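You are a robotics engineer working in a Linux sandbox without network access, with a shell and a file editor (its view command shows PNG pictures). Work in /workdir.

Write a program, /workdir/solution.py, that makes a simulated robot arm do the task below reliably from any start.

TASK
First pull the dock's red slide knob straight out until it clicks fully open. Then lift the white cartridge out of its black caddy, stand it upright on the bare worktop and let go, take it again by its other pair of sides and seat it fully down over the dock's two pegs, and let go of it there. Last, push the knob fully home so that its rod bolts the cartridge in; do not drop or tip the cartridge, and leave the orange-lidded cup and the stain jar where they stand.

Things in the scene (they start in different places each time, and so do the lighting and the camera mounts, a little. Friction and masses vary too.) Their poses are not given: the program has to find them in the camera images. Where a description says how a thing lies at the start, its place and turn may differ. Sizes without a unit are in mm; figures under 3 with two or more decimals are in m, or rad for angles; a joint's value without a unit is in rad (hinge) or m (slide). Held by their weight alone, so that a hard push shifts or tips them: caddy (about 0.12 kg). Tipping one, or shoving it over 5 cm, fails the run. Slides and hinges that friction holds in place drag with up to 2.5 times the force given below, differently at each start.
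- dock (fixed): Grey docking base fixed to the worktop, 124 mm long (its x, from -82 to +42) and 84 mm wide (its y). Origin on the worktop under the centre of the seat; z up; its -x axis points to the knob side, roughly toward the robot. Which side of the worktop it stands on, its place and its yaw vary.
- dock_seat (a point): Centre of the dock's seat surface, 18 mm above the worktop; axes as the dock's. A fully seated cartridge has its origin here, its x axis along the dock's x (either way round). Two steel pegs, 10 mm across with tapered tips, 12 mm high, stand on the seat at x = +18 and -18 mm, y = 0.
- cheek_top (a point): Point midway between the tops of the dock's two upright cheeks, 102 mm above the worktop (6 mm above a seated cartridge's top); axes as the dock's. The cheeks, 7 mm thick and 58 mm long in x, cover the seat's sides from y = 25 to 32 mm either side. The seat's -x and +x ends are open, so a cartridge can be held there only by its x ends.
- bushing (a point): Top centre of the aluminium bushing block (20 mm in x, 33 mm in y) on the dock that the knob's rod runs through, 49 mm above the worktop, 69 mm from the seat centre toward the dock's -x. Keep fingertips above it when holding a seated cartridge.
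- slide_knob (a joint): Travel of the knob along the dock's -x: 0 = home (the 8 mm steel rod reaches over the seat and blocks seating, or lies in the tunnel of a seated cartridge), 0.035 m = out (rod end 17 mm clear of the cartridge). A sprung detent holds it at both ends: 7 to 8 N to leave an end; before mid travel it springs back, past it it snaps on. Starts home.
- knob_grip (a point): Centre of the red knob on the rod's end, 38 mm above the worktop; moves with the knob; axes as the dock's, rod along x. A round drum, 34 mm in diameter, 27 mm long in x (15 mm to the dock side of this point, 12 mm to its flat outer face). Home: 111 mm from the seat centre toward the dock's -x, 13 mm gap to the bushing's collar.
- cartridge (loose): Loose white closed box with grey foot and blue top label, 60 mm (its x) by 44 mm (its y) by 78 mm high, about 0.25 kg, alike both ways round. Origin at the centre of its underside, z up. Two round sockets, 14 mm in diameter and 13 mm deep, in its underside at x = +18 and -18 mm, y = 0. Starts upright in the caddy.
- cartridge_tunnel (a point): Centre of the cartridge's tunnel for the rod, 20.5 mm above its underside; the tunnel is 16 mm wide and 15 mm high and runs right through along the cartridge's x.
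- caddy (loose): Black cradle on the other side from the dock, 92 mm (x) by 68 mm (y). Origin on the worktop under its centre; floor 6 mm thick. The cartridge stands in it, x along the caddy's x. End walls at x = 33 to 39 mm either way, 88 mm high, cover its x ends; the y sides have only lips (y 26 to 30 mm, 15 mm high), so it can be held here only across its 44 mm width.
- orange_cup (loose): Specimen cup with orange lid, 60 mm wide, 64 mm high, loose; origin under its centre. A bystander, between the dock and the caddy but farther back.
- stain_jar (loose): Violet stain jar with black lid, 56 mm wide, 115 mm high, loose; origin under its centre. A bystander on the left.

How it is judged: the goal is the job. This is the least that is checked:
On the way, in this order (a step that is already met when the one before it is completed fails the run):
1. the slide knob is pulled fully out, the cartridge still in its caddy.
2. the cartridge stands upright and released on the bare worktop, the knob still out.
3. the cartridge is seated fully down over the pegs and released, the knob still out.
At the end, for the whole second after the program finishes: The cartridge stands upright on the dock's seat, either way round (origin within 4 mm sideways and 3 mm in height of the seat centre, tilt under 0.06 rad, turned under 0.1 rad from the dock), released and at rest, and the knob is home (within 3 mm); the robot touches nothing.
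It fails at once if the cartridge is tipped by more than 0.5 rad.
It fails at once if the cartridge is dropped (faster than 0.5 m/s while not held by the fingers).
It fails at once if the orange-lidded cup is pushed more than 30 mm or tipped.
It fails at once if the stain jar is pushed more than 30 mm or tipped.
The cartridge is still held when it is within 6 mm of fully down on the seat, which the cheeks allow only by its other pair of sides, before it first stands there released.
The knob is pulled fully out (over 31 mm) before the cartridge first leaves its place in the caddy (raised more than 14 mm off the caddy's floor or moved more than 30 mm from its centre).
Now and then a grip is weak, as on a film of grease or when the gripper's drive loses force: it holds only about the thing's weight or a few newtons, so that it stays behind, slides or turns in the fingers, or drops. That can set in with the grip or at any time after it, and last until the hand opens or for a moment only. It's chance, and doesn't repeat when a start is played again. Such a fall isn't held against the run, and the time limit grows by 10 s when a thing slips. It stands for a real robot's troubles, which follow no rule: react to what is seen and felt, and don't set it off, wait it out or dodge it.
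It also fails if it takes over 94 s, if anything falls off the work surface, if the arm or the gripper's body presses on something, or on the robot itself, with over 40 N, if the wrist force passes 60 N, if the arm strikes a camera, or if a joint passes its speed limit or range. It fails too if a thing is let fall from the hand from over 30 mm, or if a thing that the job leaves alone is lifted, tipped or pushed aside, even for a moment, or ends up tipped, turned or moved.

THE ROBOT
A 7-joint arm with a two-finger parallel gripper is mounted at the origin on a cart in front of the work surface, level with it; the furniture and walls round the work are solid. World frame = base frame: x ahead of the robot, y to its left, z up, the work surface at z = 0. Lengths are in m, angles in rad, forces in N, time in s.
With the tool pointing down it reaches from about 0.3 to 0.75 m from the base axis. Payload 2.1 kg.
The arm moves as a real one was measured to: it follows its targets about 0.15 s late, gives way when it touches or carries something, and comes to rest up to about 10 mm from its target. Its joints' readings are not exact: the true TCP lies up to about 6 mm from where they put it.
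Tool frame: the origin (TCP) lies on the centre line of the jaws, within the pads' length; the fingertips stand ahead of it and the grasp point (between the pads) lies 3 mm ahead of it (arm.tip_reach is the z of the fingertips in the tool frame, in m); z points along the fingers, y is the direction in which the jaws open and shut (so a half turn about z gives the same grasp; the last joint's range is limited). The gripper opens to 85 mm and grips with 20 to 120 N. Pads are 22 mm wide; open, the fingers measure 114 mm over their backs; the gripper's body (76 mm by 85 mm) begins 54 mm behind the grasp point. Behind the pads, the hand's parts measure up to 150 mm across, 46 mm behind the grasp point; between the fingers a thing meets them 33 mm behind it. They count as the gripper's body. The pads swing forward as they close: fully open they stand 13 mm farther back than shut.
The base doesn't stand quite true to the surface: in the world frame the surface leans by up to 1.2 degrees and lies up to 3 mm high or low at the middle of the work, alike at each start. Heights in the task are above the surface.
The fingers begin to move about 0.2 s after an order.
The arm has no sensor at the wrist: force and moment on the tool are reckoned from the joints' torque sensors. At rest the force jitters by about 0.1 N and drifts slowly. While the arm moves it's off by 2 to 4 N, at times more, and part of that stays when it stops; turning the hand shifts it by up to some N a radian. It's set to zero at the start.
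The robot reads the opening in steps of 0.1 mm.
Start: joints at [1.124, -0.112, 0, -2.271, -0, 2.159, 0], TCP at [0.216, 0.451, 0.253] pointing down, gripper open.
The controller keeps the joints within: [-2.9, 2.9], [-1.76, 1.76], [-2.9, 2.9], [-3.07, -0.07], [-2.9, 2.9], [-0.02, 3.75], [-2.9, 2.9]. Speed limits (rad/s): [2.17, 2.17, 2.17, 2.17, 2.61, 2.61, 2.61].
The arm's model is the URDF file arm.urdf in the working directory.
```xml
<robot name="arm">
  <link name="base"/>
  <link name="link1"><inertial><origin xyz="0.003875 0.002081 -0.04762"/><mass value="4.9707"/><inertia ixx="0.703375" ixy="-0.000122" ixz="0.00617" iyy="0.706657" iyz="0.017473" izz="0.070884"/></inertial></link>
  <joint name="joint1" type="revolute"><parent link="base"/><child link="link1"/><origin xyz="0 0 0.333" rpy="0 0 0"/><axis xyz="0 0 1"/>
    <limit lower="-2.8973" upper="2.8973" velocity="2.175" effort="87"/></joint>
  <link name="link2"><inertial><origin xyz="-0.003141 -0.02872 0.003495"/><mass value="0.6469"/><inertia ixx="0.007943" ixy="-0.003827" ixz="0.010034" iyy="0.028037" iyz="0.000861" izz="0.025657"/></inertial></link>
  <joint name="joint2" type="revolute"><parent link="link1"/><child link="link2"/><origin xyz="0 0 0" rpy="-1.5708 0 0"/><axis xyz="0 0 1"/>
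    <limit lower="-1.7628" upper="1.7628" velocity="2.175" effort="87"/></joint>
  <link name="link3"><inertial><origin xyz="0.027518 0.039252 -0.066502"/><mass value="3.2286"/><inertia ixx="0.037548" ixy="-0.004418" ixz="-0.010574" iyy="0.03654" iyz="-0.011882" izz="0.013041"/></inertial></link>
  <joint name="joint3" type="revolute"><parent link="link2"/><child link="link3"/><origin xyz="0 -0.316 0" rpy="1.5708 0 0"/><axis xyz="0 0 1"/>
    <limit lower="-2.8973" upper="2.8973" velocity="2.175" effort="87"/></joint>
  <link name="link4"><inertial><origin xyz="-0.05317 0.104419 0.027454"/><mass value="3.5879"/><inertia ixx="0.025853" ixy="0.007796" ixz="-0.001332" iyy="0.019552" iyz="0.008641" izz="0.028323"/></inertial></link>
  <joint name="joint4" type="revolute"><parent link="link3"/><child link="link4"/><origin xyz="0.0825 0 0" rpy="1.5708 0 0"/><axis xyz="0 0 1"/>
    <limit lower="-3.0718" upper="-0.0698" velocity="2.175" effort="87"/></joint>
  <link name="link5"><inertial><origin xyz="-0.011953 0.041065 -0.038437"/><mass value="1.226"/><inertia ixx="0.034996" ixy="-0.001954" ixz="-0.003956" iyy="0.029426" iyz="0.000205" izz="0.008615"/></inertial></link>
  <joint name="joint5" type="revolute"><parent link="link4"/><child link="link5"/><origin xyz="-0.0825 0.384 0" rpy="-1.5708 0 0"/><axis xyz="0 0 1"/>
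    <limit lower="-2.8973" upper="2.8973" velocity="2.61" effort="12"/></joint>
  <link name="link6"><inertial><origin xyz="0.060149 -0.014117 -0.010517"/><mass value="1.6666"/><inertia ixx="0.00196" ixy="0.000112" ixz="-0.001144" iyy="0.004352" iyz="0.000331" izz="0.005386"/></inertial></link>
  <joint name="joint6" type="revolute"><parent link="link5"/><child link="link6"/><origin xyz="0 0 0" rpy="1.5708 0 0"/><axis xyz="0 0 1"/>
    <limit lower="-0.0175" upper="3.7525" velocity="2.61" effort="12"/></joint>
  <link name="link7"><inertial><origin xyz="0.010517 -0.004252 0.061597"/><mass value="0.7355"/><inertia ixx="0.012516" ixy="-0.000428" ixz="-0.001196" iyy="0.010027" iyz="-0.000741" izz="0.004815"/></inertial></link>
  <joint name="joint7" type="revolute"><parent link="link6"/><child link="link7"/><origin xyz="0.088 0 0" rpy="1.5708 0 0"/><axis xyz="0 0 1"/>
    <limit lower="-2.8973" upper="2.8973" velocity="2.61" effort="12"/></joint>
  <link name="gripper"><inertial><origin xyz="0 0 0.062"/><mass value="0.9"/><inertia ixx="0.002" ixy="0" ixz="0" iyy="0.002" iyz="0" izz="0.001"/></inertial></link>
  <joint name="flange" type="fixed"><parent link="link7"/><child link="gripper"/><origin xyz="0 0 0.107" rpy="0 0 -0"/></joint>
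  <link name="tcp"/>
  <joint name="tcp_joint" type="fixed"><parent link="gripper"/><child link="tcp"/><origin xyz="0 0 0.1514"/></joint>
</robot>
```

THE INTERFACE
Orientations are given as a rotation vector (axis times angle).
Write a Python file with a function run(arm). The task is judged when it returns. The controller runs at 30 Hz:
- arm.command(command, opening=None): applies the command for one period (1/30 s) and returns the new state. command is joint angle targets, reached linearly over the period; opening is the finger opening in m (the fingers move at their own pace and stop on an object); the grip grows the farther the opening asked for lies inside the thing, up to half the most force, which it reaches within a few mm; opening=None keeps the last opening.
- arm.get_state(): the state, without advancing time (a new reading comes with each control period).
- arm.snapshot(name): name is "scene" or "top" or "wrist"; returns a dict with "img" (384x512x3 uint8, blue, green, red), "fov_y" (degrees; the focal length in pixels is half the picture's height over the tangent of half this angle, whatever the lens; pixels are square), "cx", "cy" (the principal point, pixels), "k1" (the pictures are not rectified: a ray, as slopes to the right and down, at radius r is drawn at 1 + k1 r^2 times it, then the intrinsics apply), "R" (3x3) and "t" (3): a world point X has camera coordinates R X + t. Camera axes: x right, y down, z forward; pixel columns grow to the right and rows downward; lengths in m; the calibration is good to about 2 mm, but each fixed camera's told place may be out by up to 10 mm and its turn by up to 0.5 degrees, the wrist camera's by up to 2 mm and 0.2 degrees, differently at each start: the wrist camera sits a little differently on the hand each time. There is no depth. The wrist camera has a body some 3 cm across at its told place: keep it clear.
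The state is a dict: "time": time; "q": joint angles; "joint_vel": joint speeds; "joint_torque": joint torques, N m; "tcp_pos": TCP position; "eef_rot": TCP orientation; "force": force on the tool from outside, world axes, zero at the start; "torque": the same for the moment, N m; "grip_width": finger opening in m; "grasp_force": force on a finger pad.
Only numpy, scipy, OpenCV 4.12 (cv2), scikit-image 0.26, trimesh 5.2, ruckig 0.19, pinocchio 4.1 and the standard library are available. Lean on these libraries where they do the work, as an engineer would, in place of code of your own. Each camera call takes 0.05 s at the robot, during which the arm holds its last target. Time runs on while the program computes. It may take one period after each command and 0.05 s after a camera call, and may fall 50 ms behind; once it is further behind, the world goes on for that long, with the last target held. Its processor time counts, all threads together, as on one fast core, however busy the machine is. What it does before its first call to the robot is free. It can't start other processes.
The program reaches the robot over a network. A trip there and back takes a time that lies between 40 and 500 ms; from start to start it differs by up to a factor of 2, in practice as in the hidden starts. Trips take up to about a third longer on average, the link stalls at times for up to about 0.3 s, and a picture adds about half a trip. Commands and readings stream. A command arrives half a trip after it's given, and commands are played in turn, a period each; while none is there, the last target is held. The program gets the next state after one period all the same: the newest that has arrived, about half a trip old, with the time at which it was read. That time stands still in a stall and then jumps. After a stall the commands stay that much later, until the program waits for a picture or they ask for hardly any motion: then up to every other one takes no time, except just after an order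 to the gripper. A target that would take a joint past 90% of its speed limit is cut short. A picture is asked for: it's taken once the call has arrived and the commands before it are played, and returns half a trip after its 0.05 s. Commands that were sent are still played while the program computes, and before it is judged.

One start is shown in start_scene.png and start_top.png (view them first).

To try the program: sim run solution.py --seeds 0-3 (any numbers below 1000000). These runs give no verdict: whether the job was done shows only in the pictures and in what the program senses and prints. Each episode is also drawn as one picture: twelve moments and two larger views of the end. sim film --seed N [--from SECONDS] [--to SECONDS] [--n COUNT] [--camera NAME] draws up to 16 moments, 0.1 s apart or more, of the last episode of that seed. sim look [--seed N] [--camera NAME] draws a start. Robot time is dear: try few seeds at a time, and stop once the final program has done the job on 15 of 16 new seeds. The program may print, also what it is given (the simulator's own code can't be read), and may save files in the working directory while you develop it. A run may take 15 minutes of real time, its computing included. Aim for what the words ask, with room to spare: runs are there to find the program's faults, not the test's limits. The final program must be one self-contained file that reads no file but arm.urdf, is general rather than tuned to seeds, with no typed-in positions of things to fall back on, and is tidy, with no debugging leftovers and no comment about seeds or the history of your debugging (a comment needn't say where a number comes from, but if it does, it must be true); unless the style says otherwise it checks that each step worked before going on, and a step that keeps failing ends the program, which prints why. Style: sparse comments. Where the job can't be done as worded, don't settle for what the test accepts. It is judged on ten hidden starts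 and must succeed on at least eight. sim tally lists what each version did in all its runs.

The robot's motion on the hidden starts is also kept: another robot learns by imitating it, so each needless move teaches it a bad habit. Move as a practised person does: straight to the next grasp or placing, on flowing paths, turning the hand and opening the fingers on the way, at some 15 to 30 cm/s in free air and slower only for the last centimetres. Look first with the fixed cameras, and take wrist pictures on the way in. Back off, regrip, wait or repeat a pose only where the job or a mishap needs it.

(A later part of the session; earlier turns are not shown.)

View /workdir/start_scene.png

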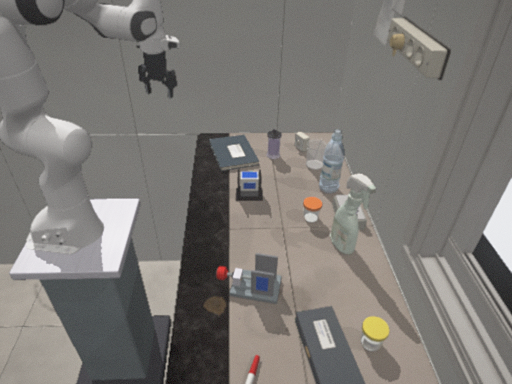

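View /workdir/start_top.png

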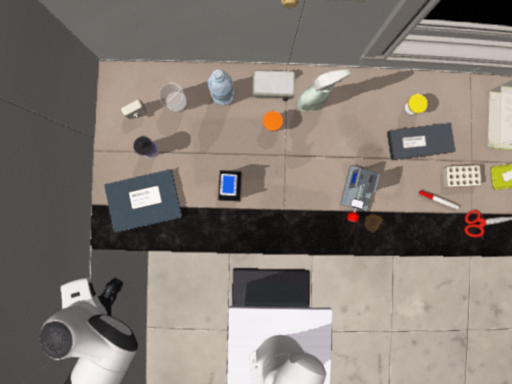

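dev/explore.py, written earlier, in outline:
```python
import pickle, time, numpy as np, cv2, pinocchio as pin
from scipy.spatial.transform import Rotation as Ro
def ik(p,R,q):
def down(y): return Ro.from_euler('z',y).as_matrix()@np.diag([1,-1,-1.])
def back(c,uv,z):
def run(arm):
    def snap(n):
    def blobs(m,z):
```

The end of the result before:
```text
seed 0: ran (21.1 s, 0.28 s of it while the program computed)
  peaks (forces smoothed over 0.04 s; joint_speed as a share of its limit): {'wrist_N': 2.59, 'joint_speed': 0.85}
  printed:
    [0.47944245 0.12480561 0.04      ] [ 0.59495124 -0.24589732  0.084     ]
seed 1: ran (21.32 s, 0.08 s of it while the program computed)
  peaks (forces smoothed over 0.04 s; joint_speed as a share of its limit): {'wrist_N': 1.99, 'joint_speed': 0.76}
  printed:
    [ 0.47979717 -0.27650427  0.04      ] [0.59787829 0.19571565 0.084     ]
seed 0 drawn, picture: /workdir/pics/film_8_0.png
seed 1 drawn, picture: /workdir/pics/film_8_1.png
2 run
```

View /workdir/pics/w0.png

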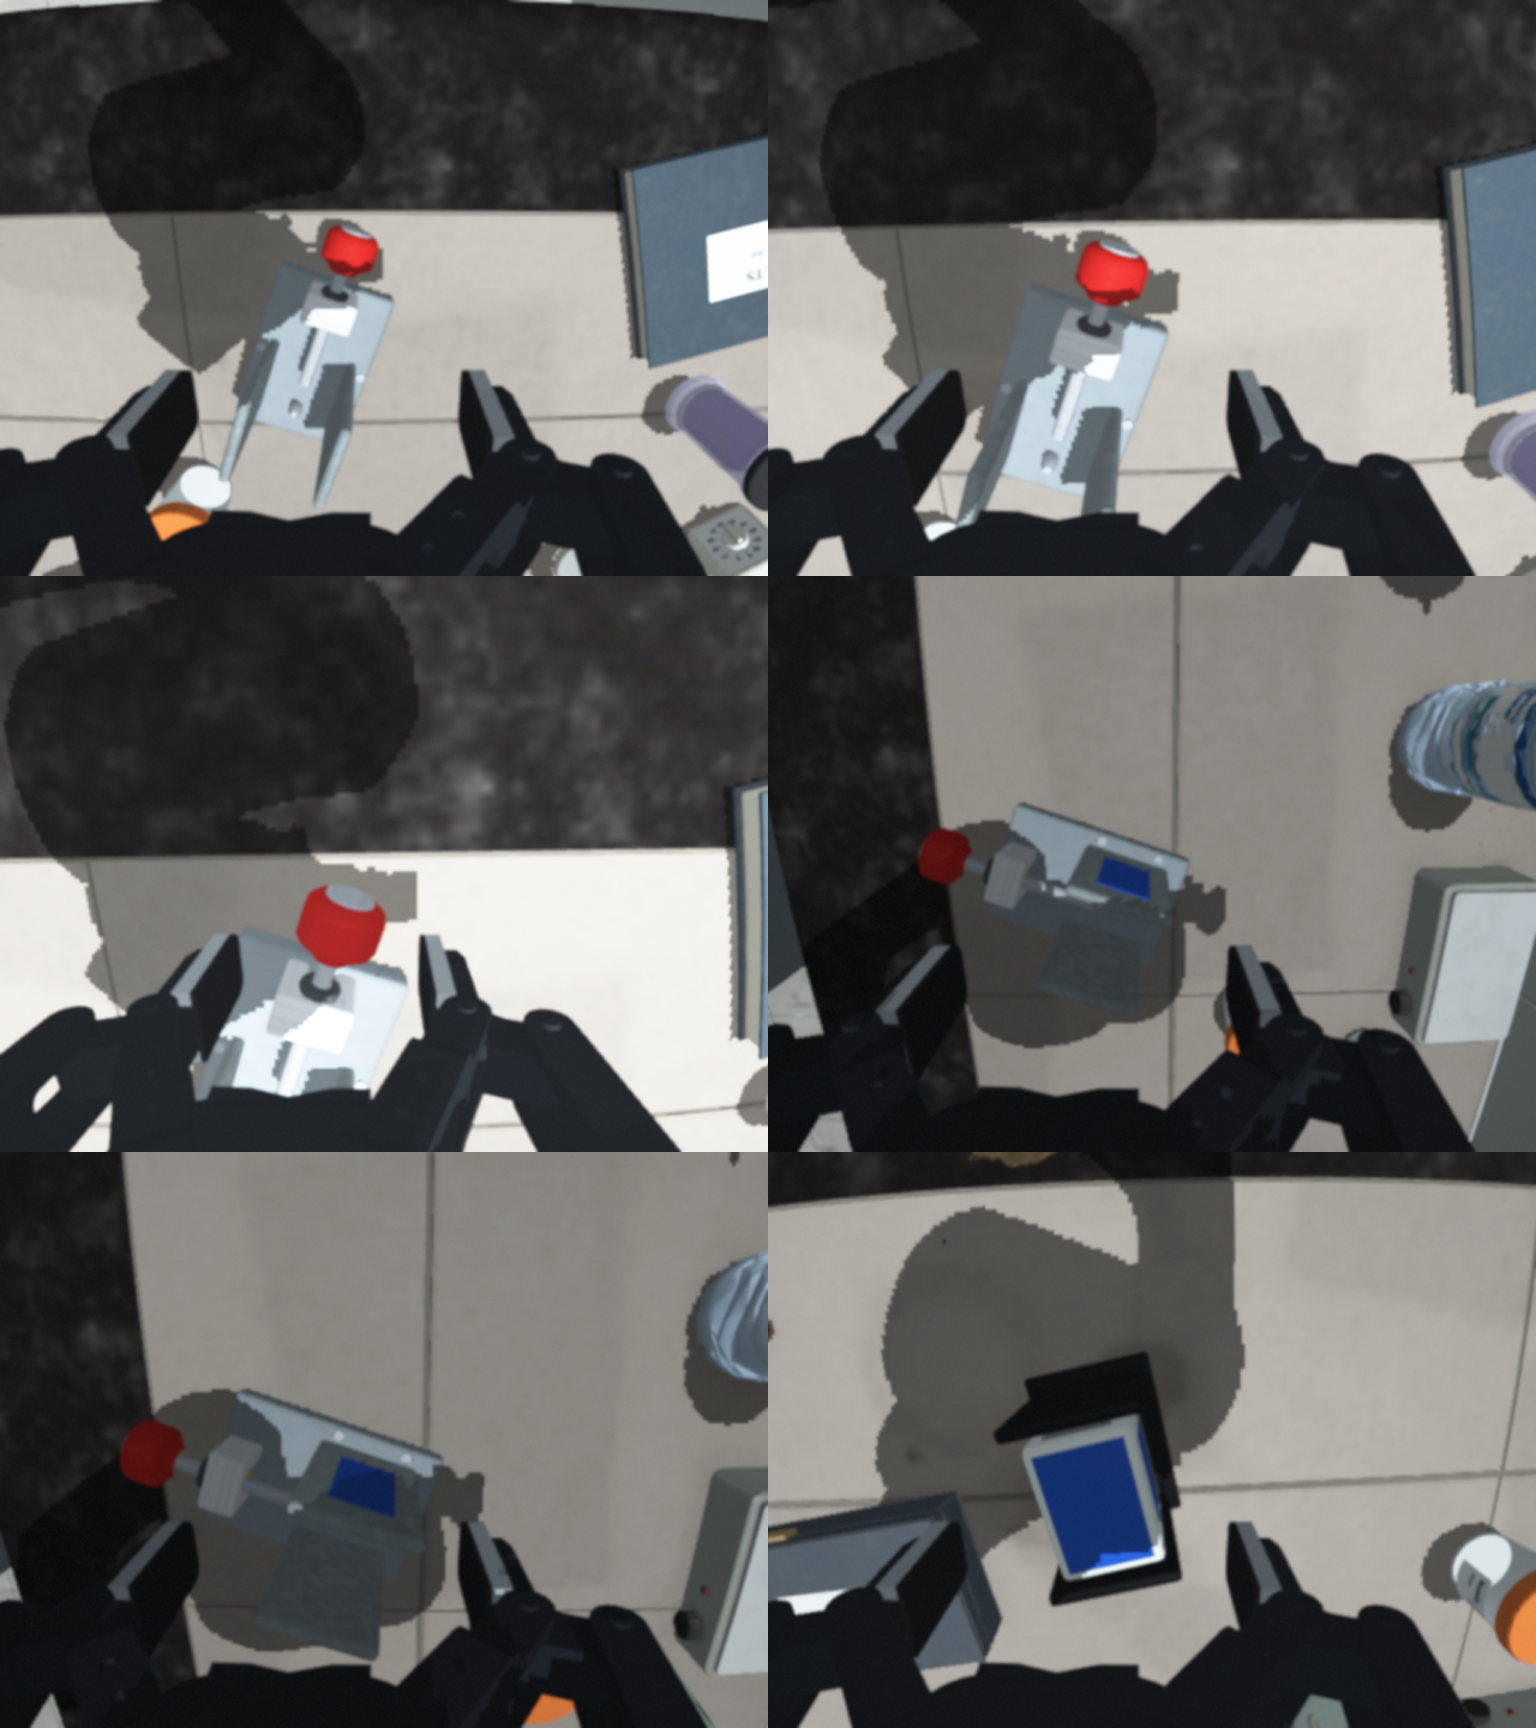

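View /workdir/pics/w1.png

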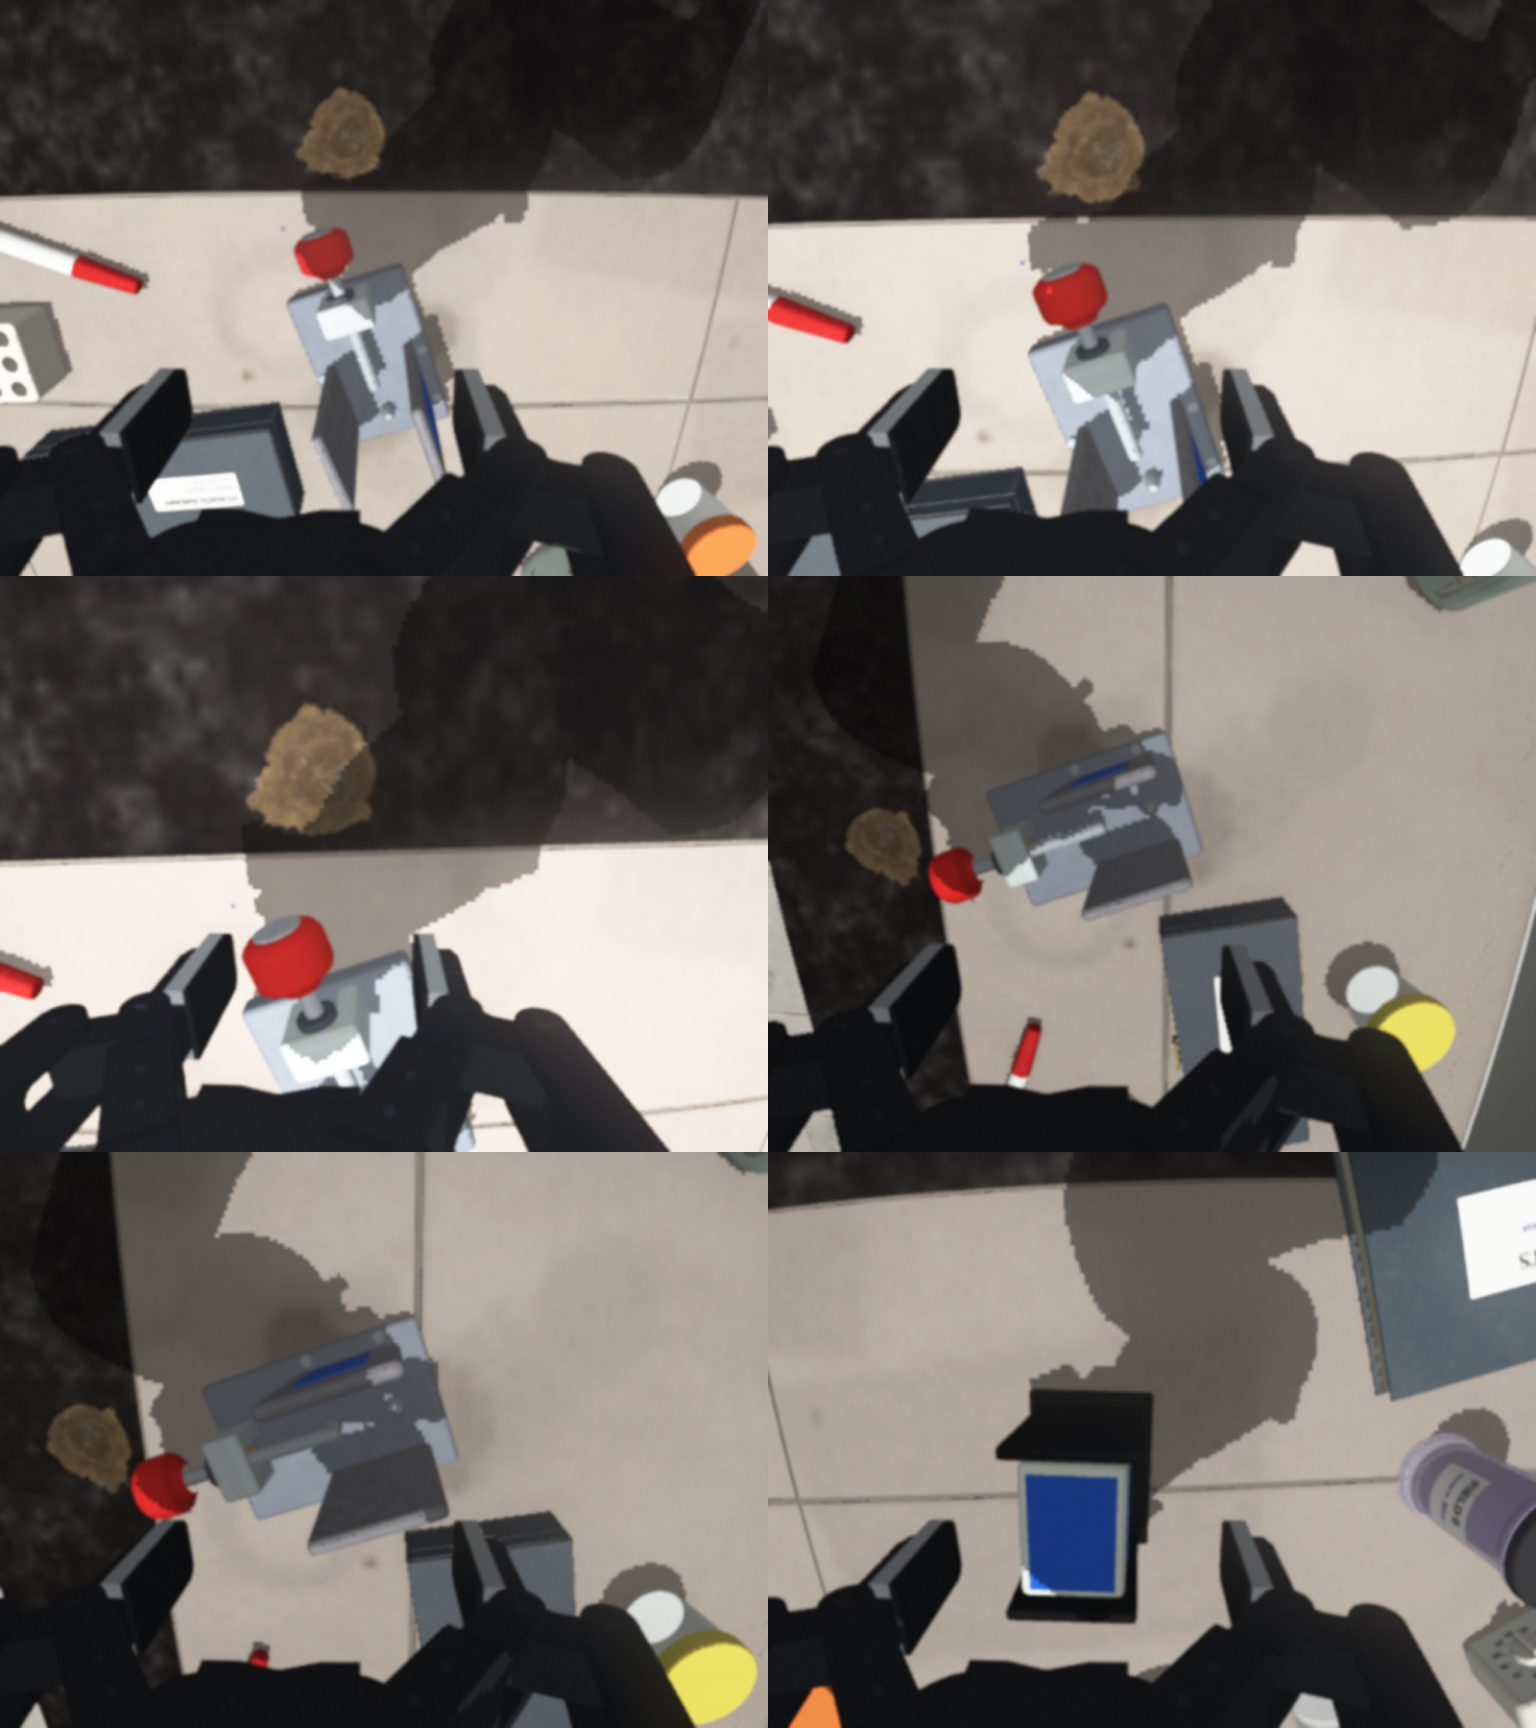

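```bash
cd /workdir; cat > dev/dyn.py <<'E'
import pickle,glob,cv2,numpy as np,sys
sys.path.insert(0,'dev')
from explore import *
def plot(series,fn,W=1700,H=170):
    ims=[]
    for name,t,ys in series:
        im=np.full((H,W,3),255,np.uint8);ys=np.atleast_2d(ys);lo,hi=min(ys.min(),0),max(ys.max(),0)+1e-9
        Y=lambda y:(H-8-(y-lo)/(hi-lo)*(H-16));X=lambda x:(x-t[0])/(t[-1]-t[0])*W
        cv2.line(im,(0,int(Y(0))),(W,int(Y(0))),(180,180,180))
        for s in range(int(t[0])+1,int(t[-1])+1):cv2.line(im,(int(X(s)),0),(int(X(s)),H),(225,225,225));cv2.putText(im,str(s),(int(X(s)),H-2),0,.35,(0,0,0))
        for y,c in zip(ys,[(0,0,255),(0,150,0),(255,0,0),(0,0,0),(200,0,200)]):cv2.polylines(im,[np.c_[X(t),Y(y)].astype(np.int32)],False,c,1,cv2.LINE_AA)
        cv2.putText(im,'%s [%.3g,%.3g]'%(name,lo,hi),(5,14),0,.5,(0,0,0));im[-1]=0;ims.append(im)
    cv2.imwrite(fn,np.vstack(ims))
def fk(q):
    pin.framesForwardKinematics(M,Dt,q);return Dt.oMf[F].translation.copy()
if __name__=='__main__':
  for k,f in enumerate(sorted(glob.glob('data/ex_*'))):
    log,pics=pickle.load(open(f,'rb'))
    qc=np.array([l[0] for l in log]);q=np.array([l[1]['q'] for l in log]);t=np.array([l[1]['time'] for l in log])
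    S=[]
    L=7
    qd=np.vstack([np.repeat(qc[:1],L,0),qc[:-L]])
    for j in range(7):S.append(('j%d err mrad / vel'%(j+1),t,[np.clip((qd-q)[:,j]*1e3,-25,25),np.clip(np.gradient(qd[:,j])*30*50,-25,25)]))
    S.append(('pos err',t,np.clip(np.array([fk(a)-fk(b) for a,b in zip(qd,q)]).T*1e3,-15,15)))
    S.append(('force',t,np.array([l[1]['force'] for l in log]).T))
    S.append(('w',t,np.array([l[1]['grip_width'] for l in log])))
    plot(S,'pics/d%d.png'%k)
    for p in pics:
        if p['name']=='wrist':
            s=p['state'];Rt=Ro.from_rotvec(s['eef_rot']).as_matrix();print(s['time'],np.round(Rt.T@(-p['R'].T@p['t']-s['tcp_pos']),4),np.round(s['tcp_pos'],4))
E
python dev/dyn.py
```

View /workdir/pics/d0.png

View /workdir/pics/d1.png

```text
0.375 [-0.0773 -0.018  -0.1206] [0.2159 0.4505 0.2531]
3.0083 [-0.0783 -0.0179 -0.1208] [0.4933 0.1221 0.2005]
3.65 [-0.0773 -0.018  -0.1206] [0.4935 0.1229 0.2006]
5.0917 [-0.0773 -0.018  -0.1206] [0.4957 0.123  0.1387]
6.5333 [-0.0773 -0.018  -0.1206] [0.4762 0.1221 0.0901]
13.2833 [-0.0774 -0.018  -0.1206] [0.5873 0.1252 0.1993]
14.6333 [-0.0773 -0.018  -0.1206] [0.5845 0.1244 0.1479]
17.7667 [-0.0773 -0.018  -0.1206] [ 0.5939 -0.2449  0.1998]
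19.2333 [-0.0773 -0.018  -0.1206] [ 0.591  -0.2443  0.1359]
0.4417 [-0.0773 -0.018  -0.1206] [0.2158 0.4505 0.2532]
3.1667 [-0.0789 -0.0185 -0.1201] [ 0.4986 -0.2777  0.1991]
3.8333 [-0.0773 -0.018  -0.1206] [ 0.4989 -0.2769  0.1994]
5.2917 [-0.0773 -0.018  -0.1206] [ 0.4958 -0.2756  0.1386]
6.775 [-0.0773 -0.018  -0.1206] [ 0.4763 -0.2753  0.0898]
13.55 [-0.0773 -0.018  -0.1206] [ 0.5872 -0.2771  0.1996]
14.9167 [-0.0773 -0.018  -0.1206] [ 0.5848 -0.2758  0.1481]
18.1083 [-0.0773 -0.018  -0.1206] [0.5947 0.194  0.1999]
19.5833 [-0.0773 -0.018  -0.1206] [0.594  0.1942 0.1332]
```

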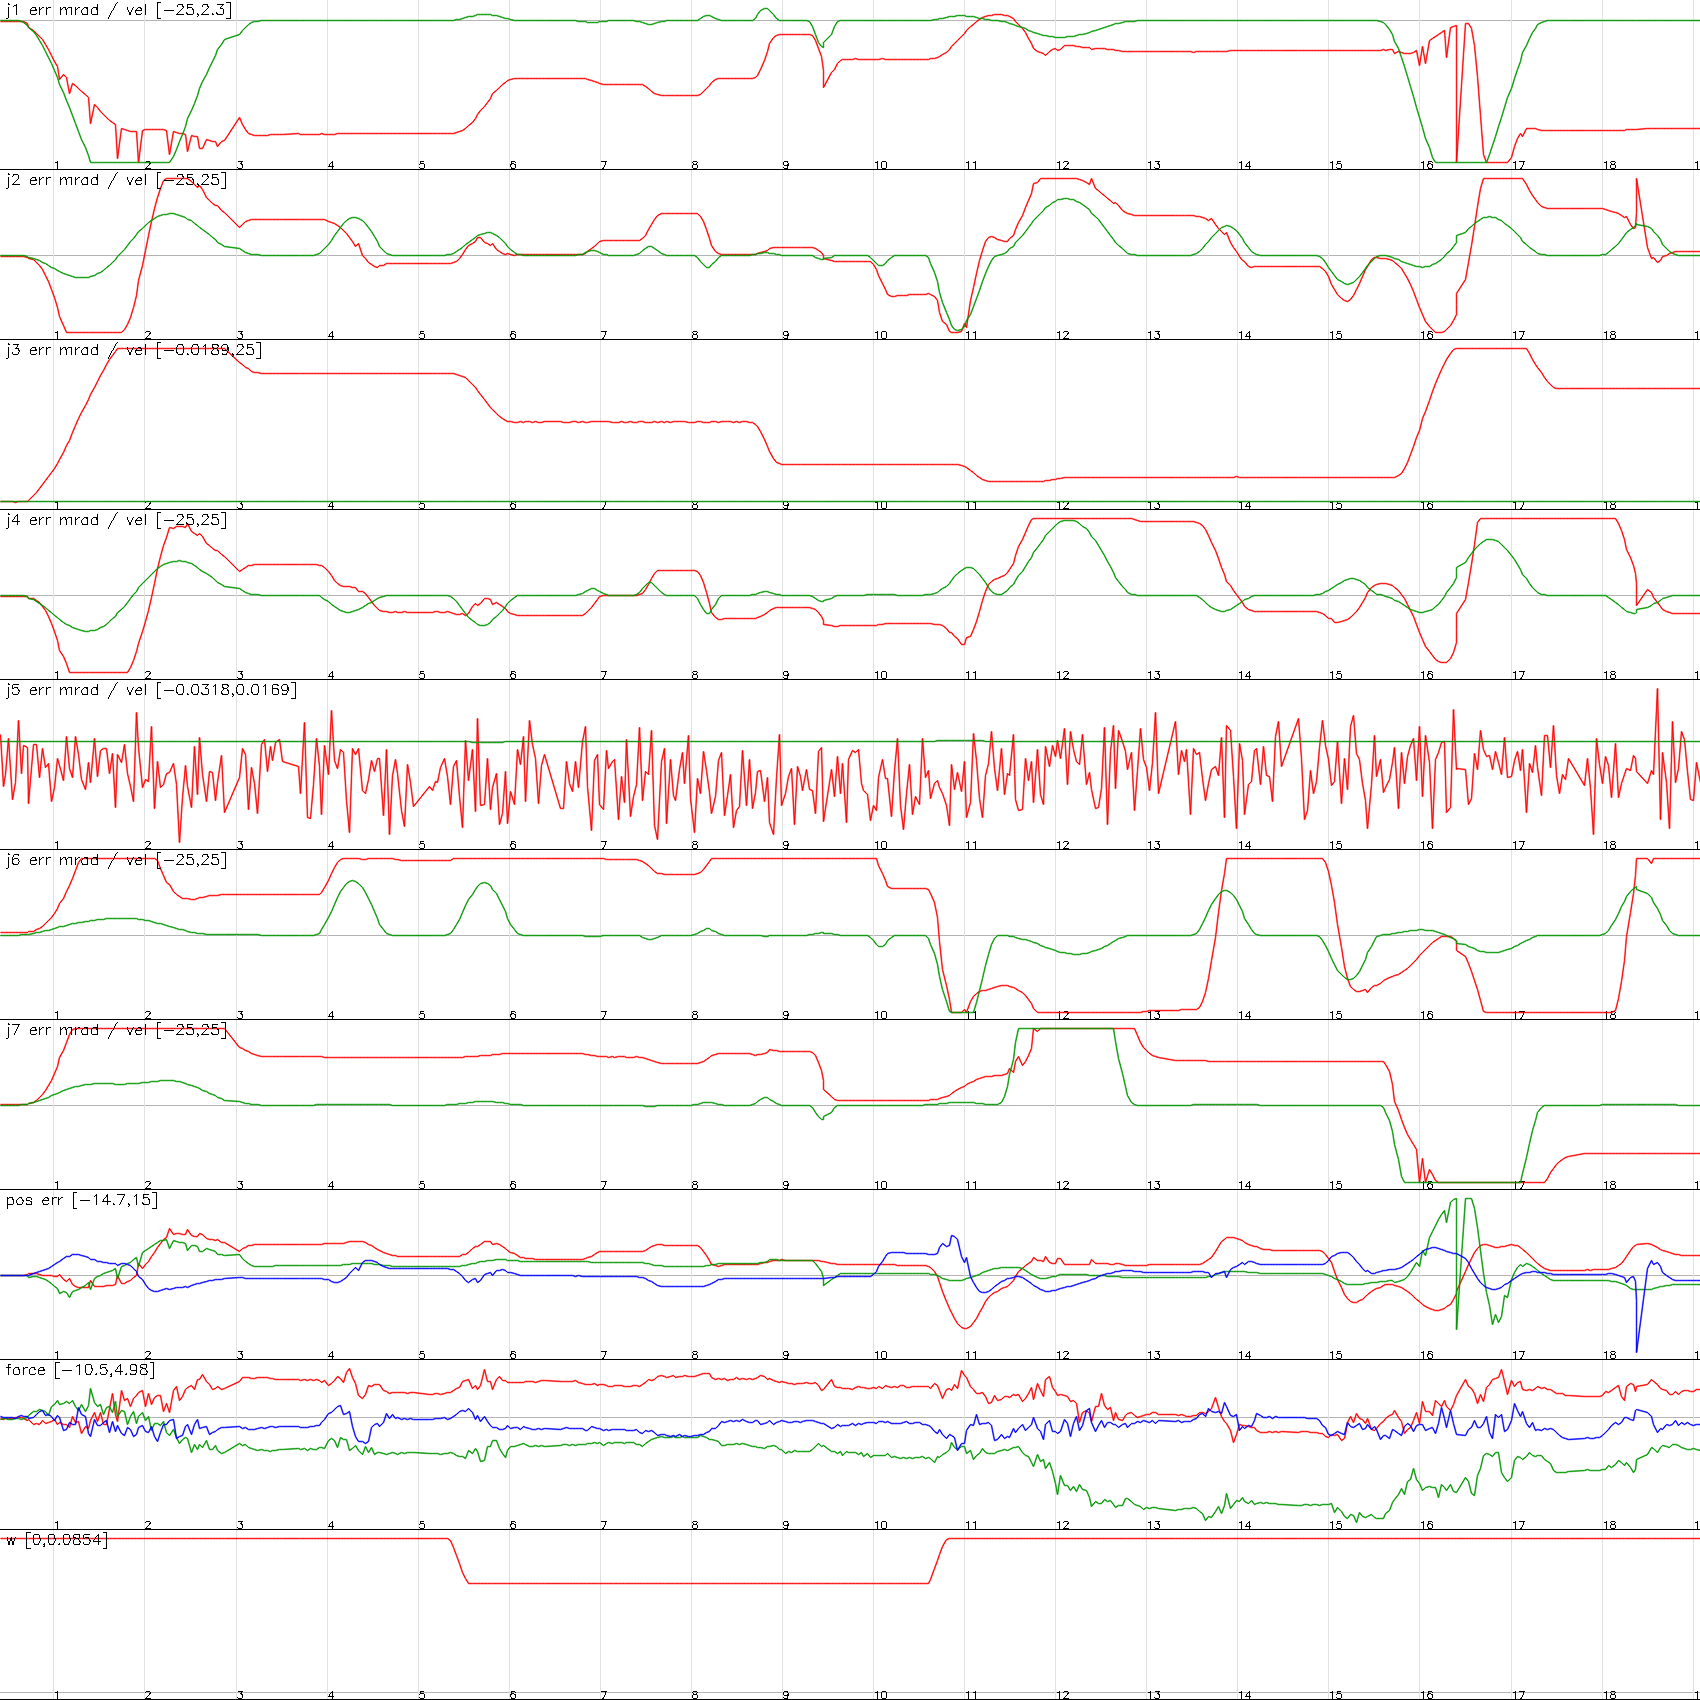

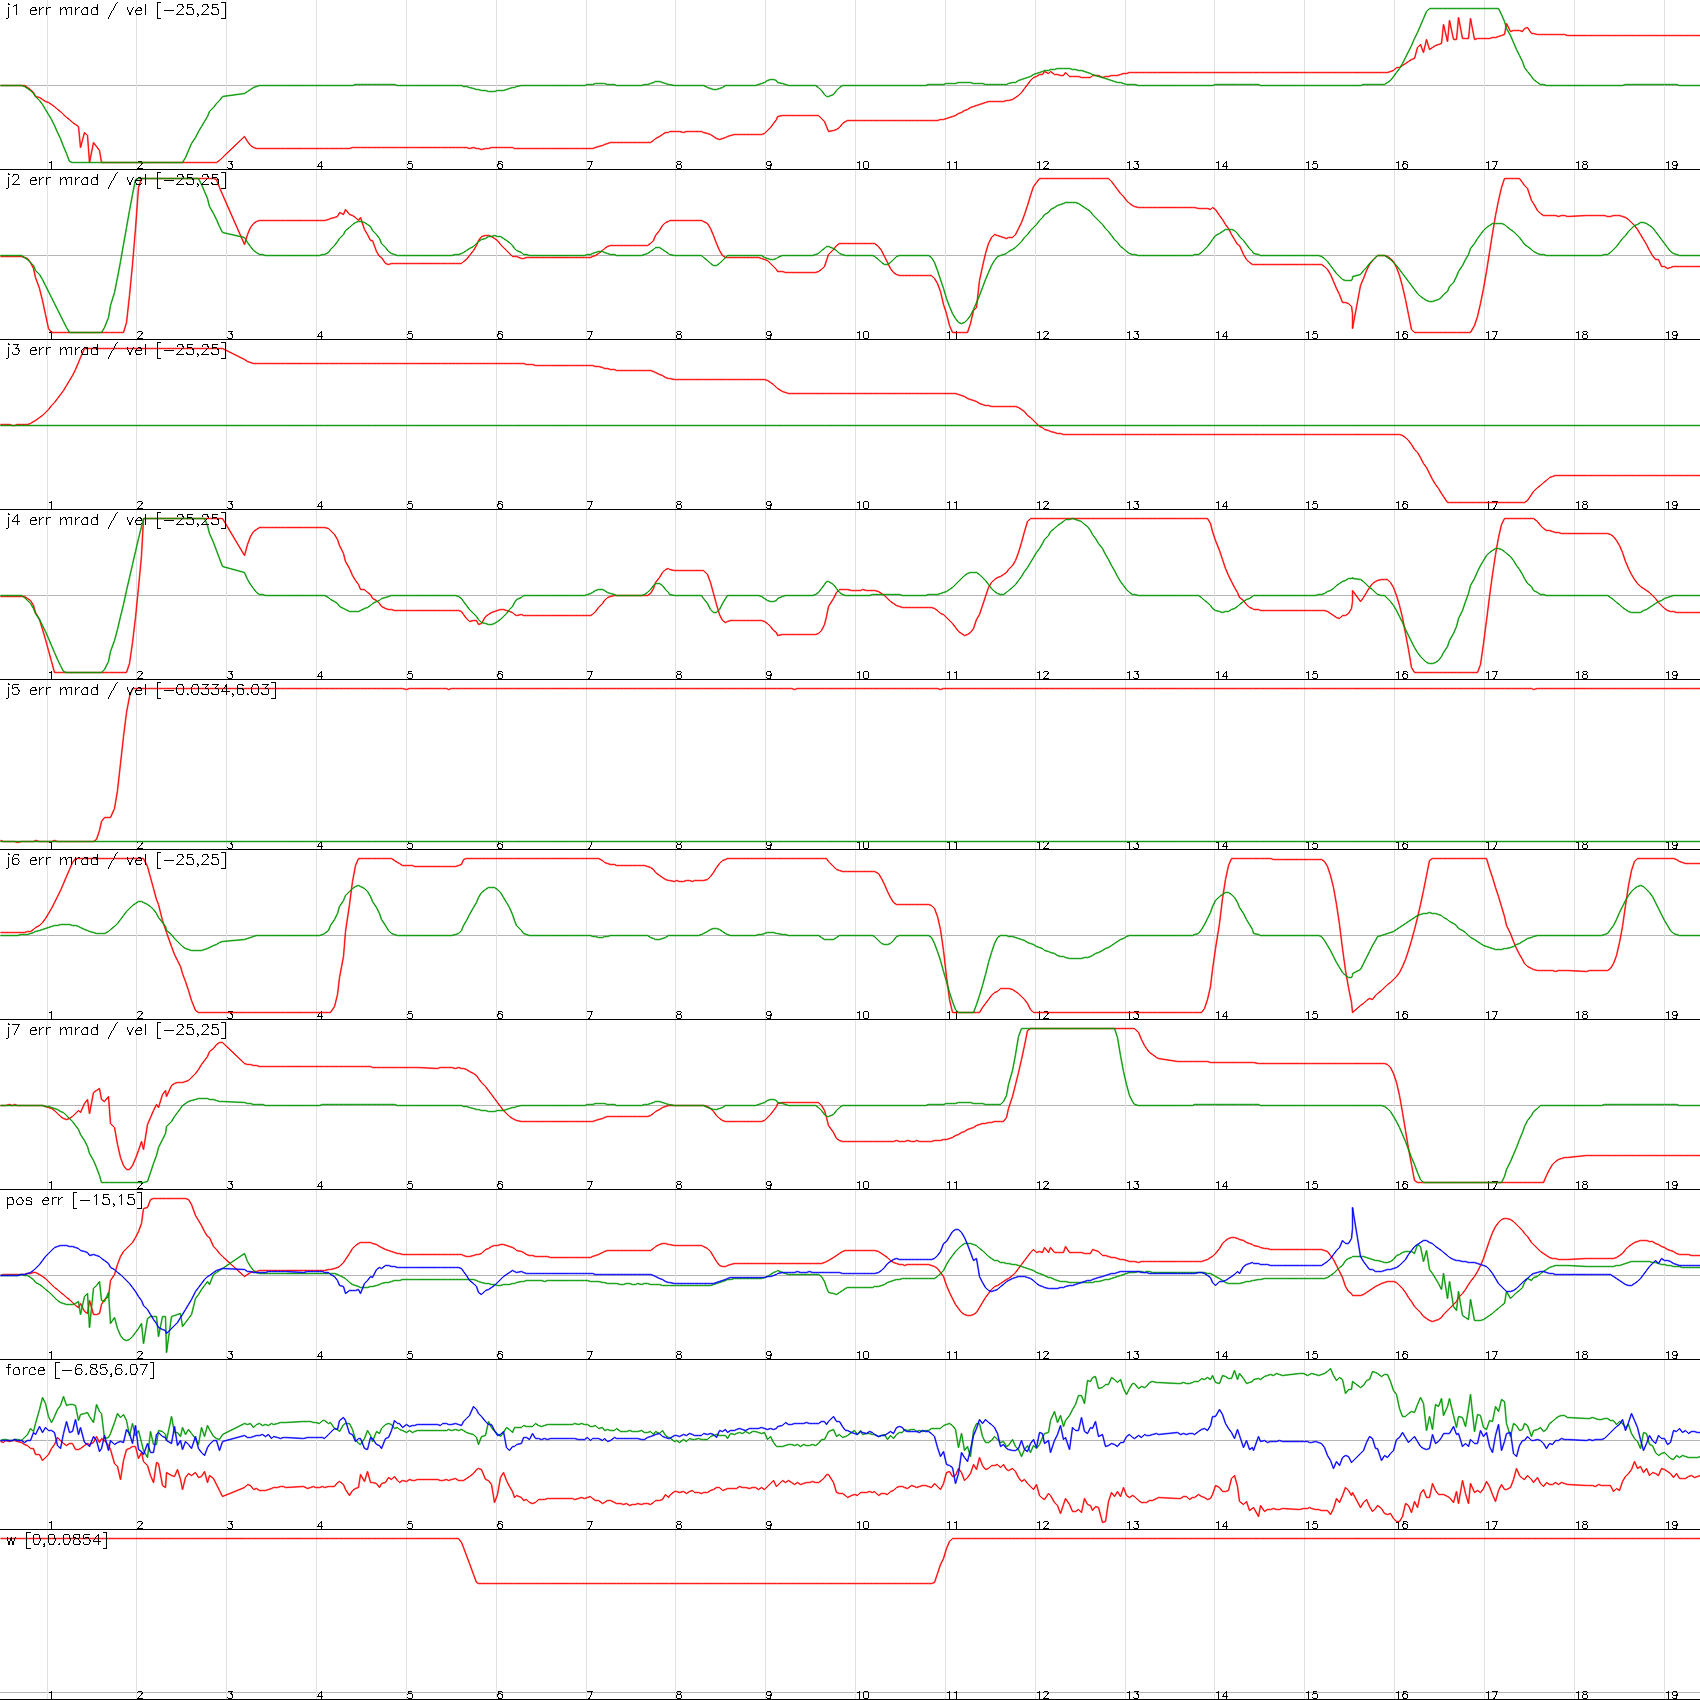

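```bash
cd /workdir; cat > dev/ident.py <<'E'
import pickle,glob,numpy as np,sys
sys.path.insert(0,'dev')
from explore import *
from scipy.optimize import least_squares
from scipy.signal import savgol_filter as sg
np.set_printoptions(precision=3,suppress=True,linewidth=150)
def data(f,L):
    log,pics=pickle.load(open(f,'rb'))[:2]
    qc=np.array([l[0] for l in log]);q=np.array([l[1]['q'] for l in log]);t=np.array([l[1]['time'] for l in log]);v=np.array([l[1]['joint_vel'] for l in log])
    n=np.arange(len(t));off=t-n/30
    out=[]
    for i in range(12,len(t)-4):
        w=off[i-8:i+4]
        if np.ptp(w)>.02:continue
        x=i-L+(off[i]-np.median(w))*30
        qd=np.array([np.interp(x,n,qc[:,j]) for j in range(7)])
        a=(v[i+1]-v[i-1])/(t[i+1]-t[i-1])
        J=pin.computeFrameJacobian(M,Dt,q[i],F,pin.LOCAL_WORLD_ALIGNED).copy()
        Jf=pin.computeFrameJacobian(M,Dt,q[i],M.getFrameId('gripper'),pin.LOCAL_WORLD_ALIGNED).copy()
        tau=pin.rnea(M,Dt,q[i],v[i],a)-pin.rnea(M,Dt,q[i],0*a,0*a)
        out.append((qd-q[i],v[i],a,J,Jf,tau))
    return [np.array(x) for x in zip(*out)]
for f in sorted(glob.glob('data/ex_*')):
 for fl in (0,1):
  best=None
  for L in (2,2.5,3,3.5,4,4.5):
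    e,v,a,J,Jf,tau=data(f,L)
    if fl:J=Jf
    mv=abs(v)>.015
    def res(x,full=False):
        Kq=np.array([40,30,50,25,35,25,10.]);Dq=np.array([4,6,5,5,3,2,1.])*x[4]
        Kx=np.repeat(x[:2],3);Dx=np.repeat(x[2:4],3)
        T=Kq*e-Dq*v+np.einsum('nij,ni->nj',J,Kx*np.einsum('nij,nj->ni',J,e)-Dx*np.einsum('nij,nj->ni',J,v))-tau*x[5]-a*x[6]
        r=T-x[7:14]*np.sign(v)-x[14:21]
        if full:return r
        return np.r_[r[mv],x[7:21]*.01]
    s=least_squares(res,np.r_[500,15,37,2,1,1,.1,np.ones(7)*.5,np.zeros(7)],loss='soft_l1',f_scale=.1,x_scale='jac')
    if best is None or s.cost<best[0]:best=(s.cost,L,s.x,[res(s.x,1)[mv[:,j],j].std() if mv[:,j].any() else 0 for j in range(7)])
  print(fl,best[0],best[1],best[2][:7],best[2][7:14],best[2][14:],np.array(best[3]),sep='\n ')
E
python dev/ident.py
```

```text
0
 13.005882940774988
 4.5
 [29.272 -3.681 -4.291 -0.483  0.967  0.137  0.009]
 [0.48  0.138 0.256 0.259 0.    0.622 0.247]
 [-0.48  -0.144  0.555 -0.015  0.     0.007  0.071]
 [0.482 0.297 0.163 0.279 0.    0.166 0.159]
1
 13.096902259354117
 4.5
 [41.577 -4.403 -3.484 -0.56   0.977  0.134  0.009]
 [ 0.471  0.186  0.265  0.253 -0.     0.604  0.226]
 [-0.471 -0.144  0.539 -0.055 -0.    -0.027  0.072]
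 [0.49  0.295 0.134 0.277 0.    0.201 0.15 ]
0
 23.265980613880952
 4.5
 [28.161  1.704 -6.5    0.622  1.001  0.132  0.079]
 [1.148 0.121 0.1   0.301 0.434 0.749 0.111]
 [-0.069 -0.082  0.419  0.057 -0.434 -0.016 -0.1  ]
 [0.817 0.434 0.587 0.265 0.03  0.143 0.134]
1
 21.798668490609053
 4.5
 [179.47    1.308   3.797   0.545   1.056   0.292   0.076]
 [1.125 0.391 0.223 0.347 0.166 0.703 0.08 ]
 [-0.053 -0.24   0.312  0.136 -0.166  0.001 -0.111]
 [0.949 0.399 0.405 0.236 0.02  0.155 0.133]
```

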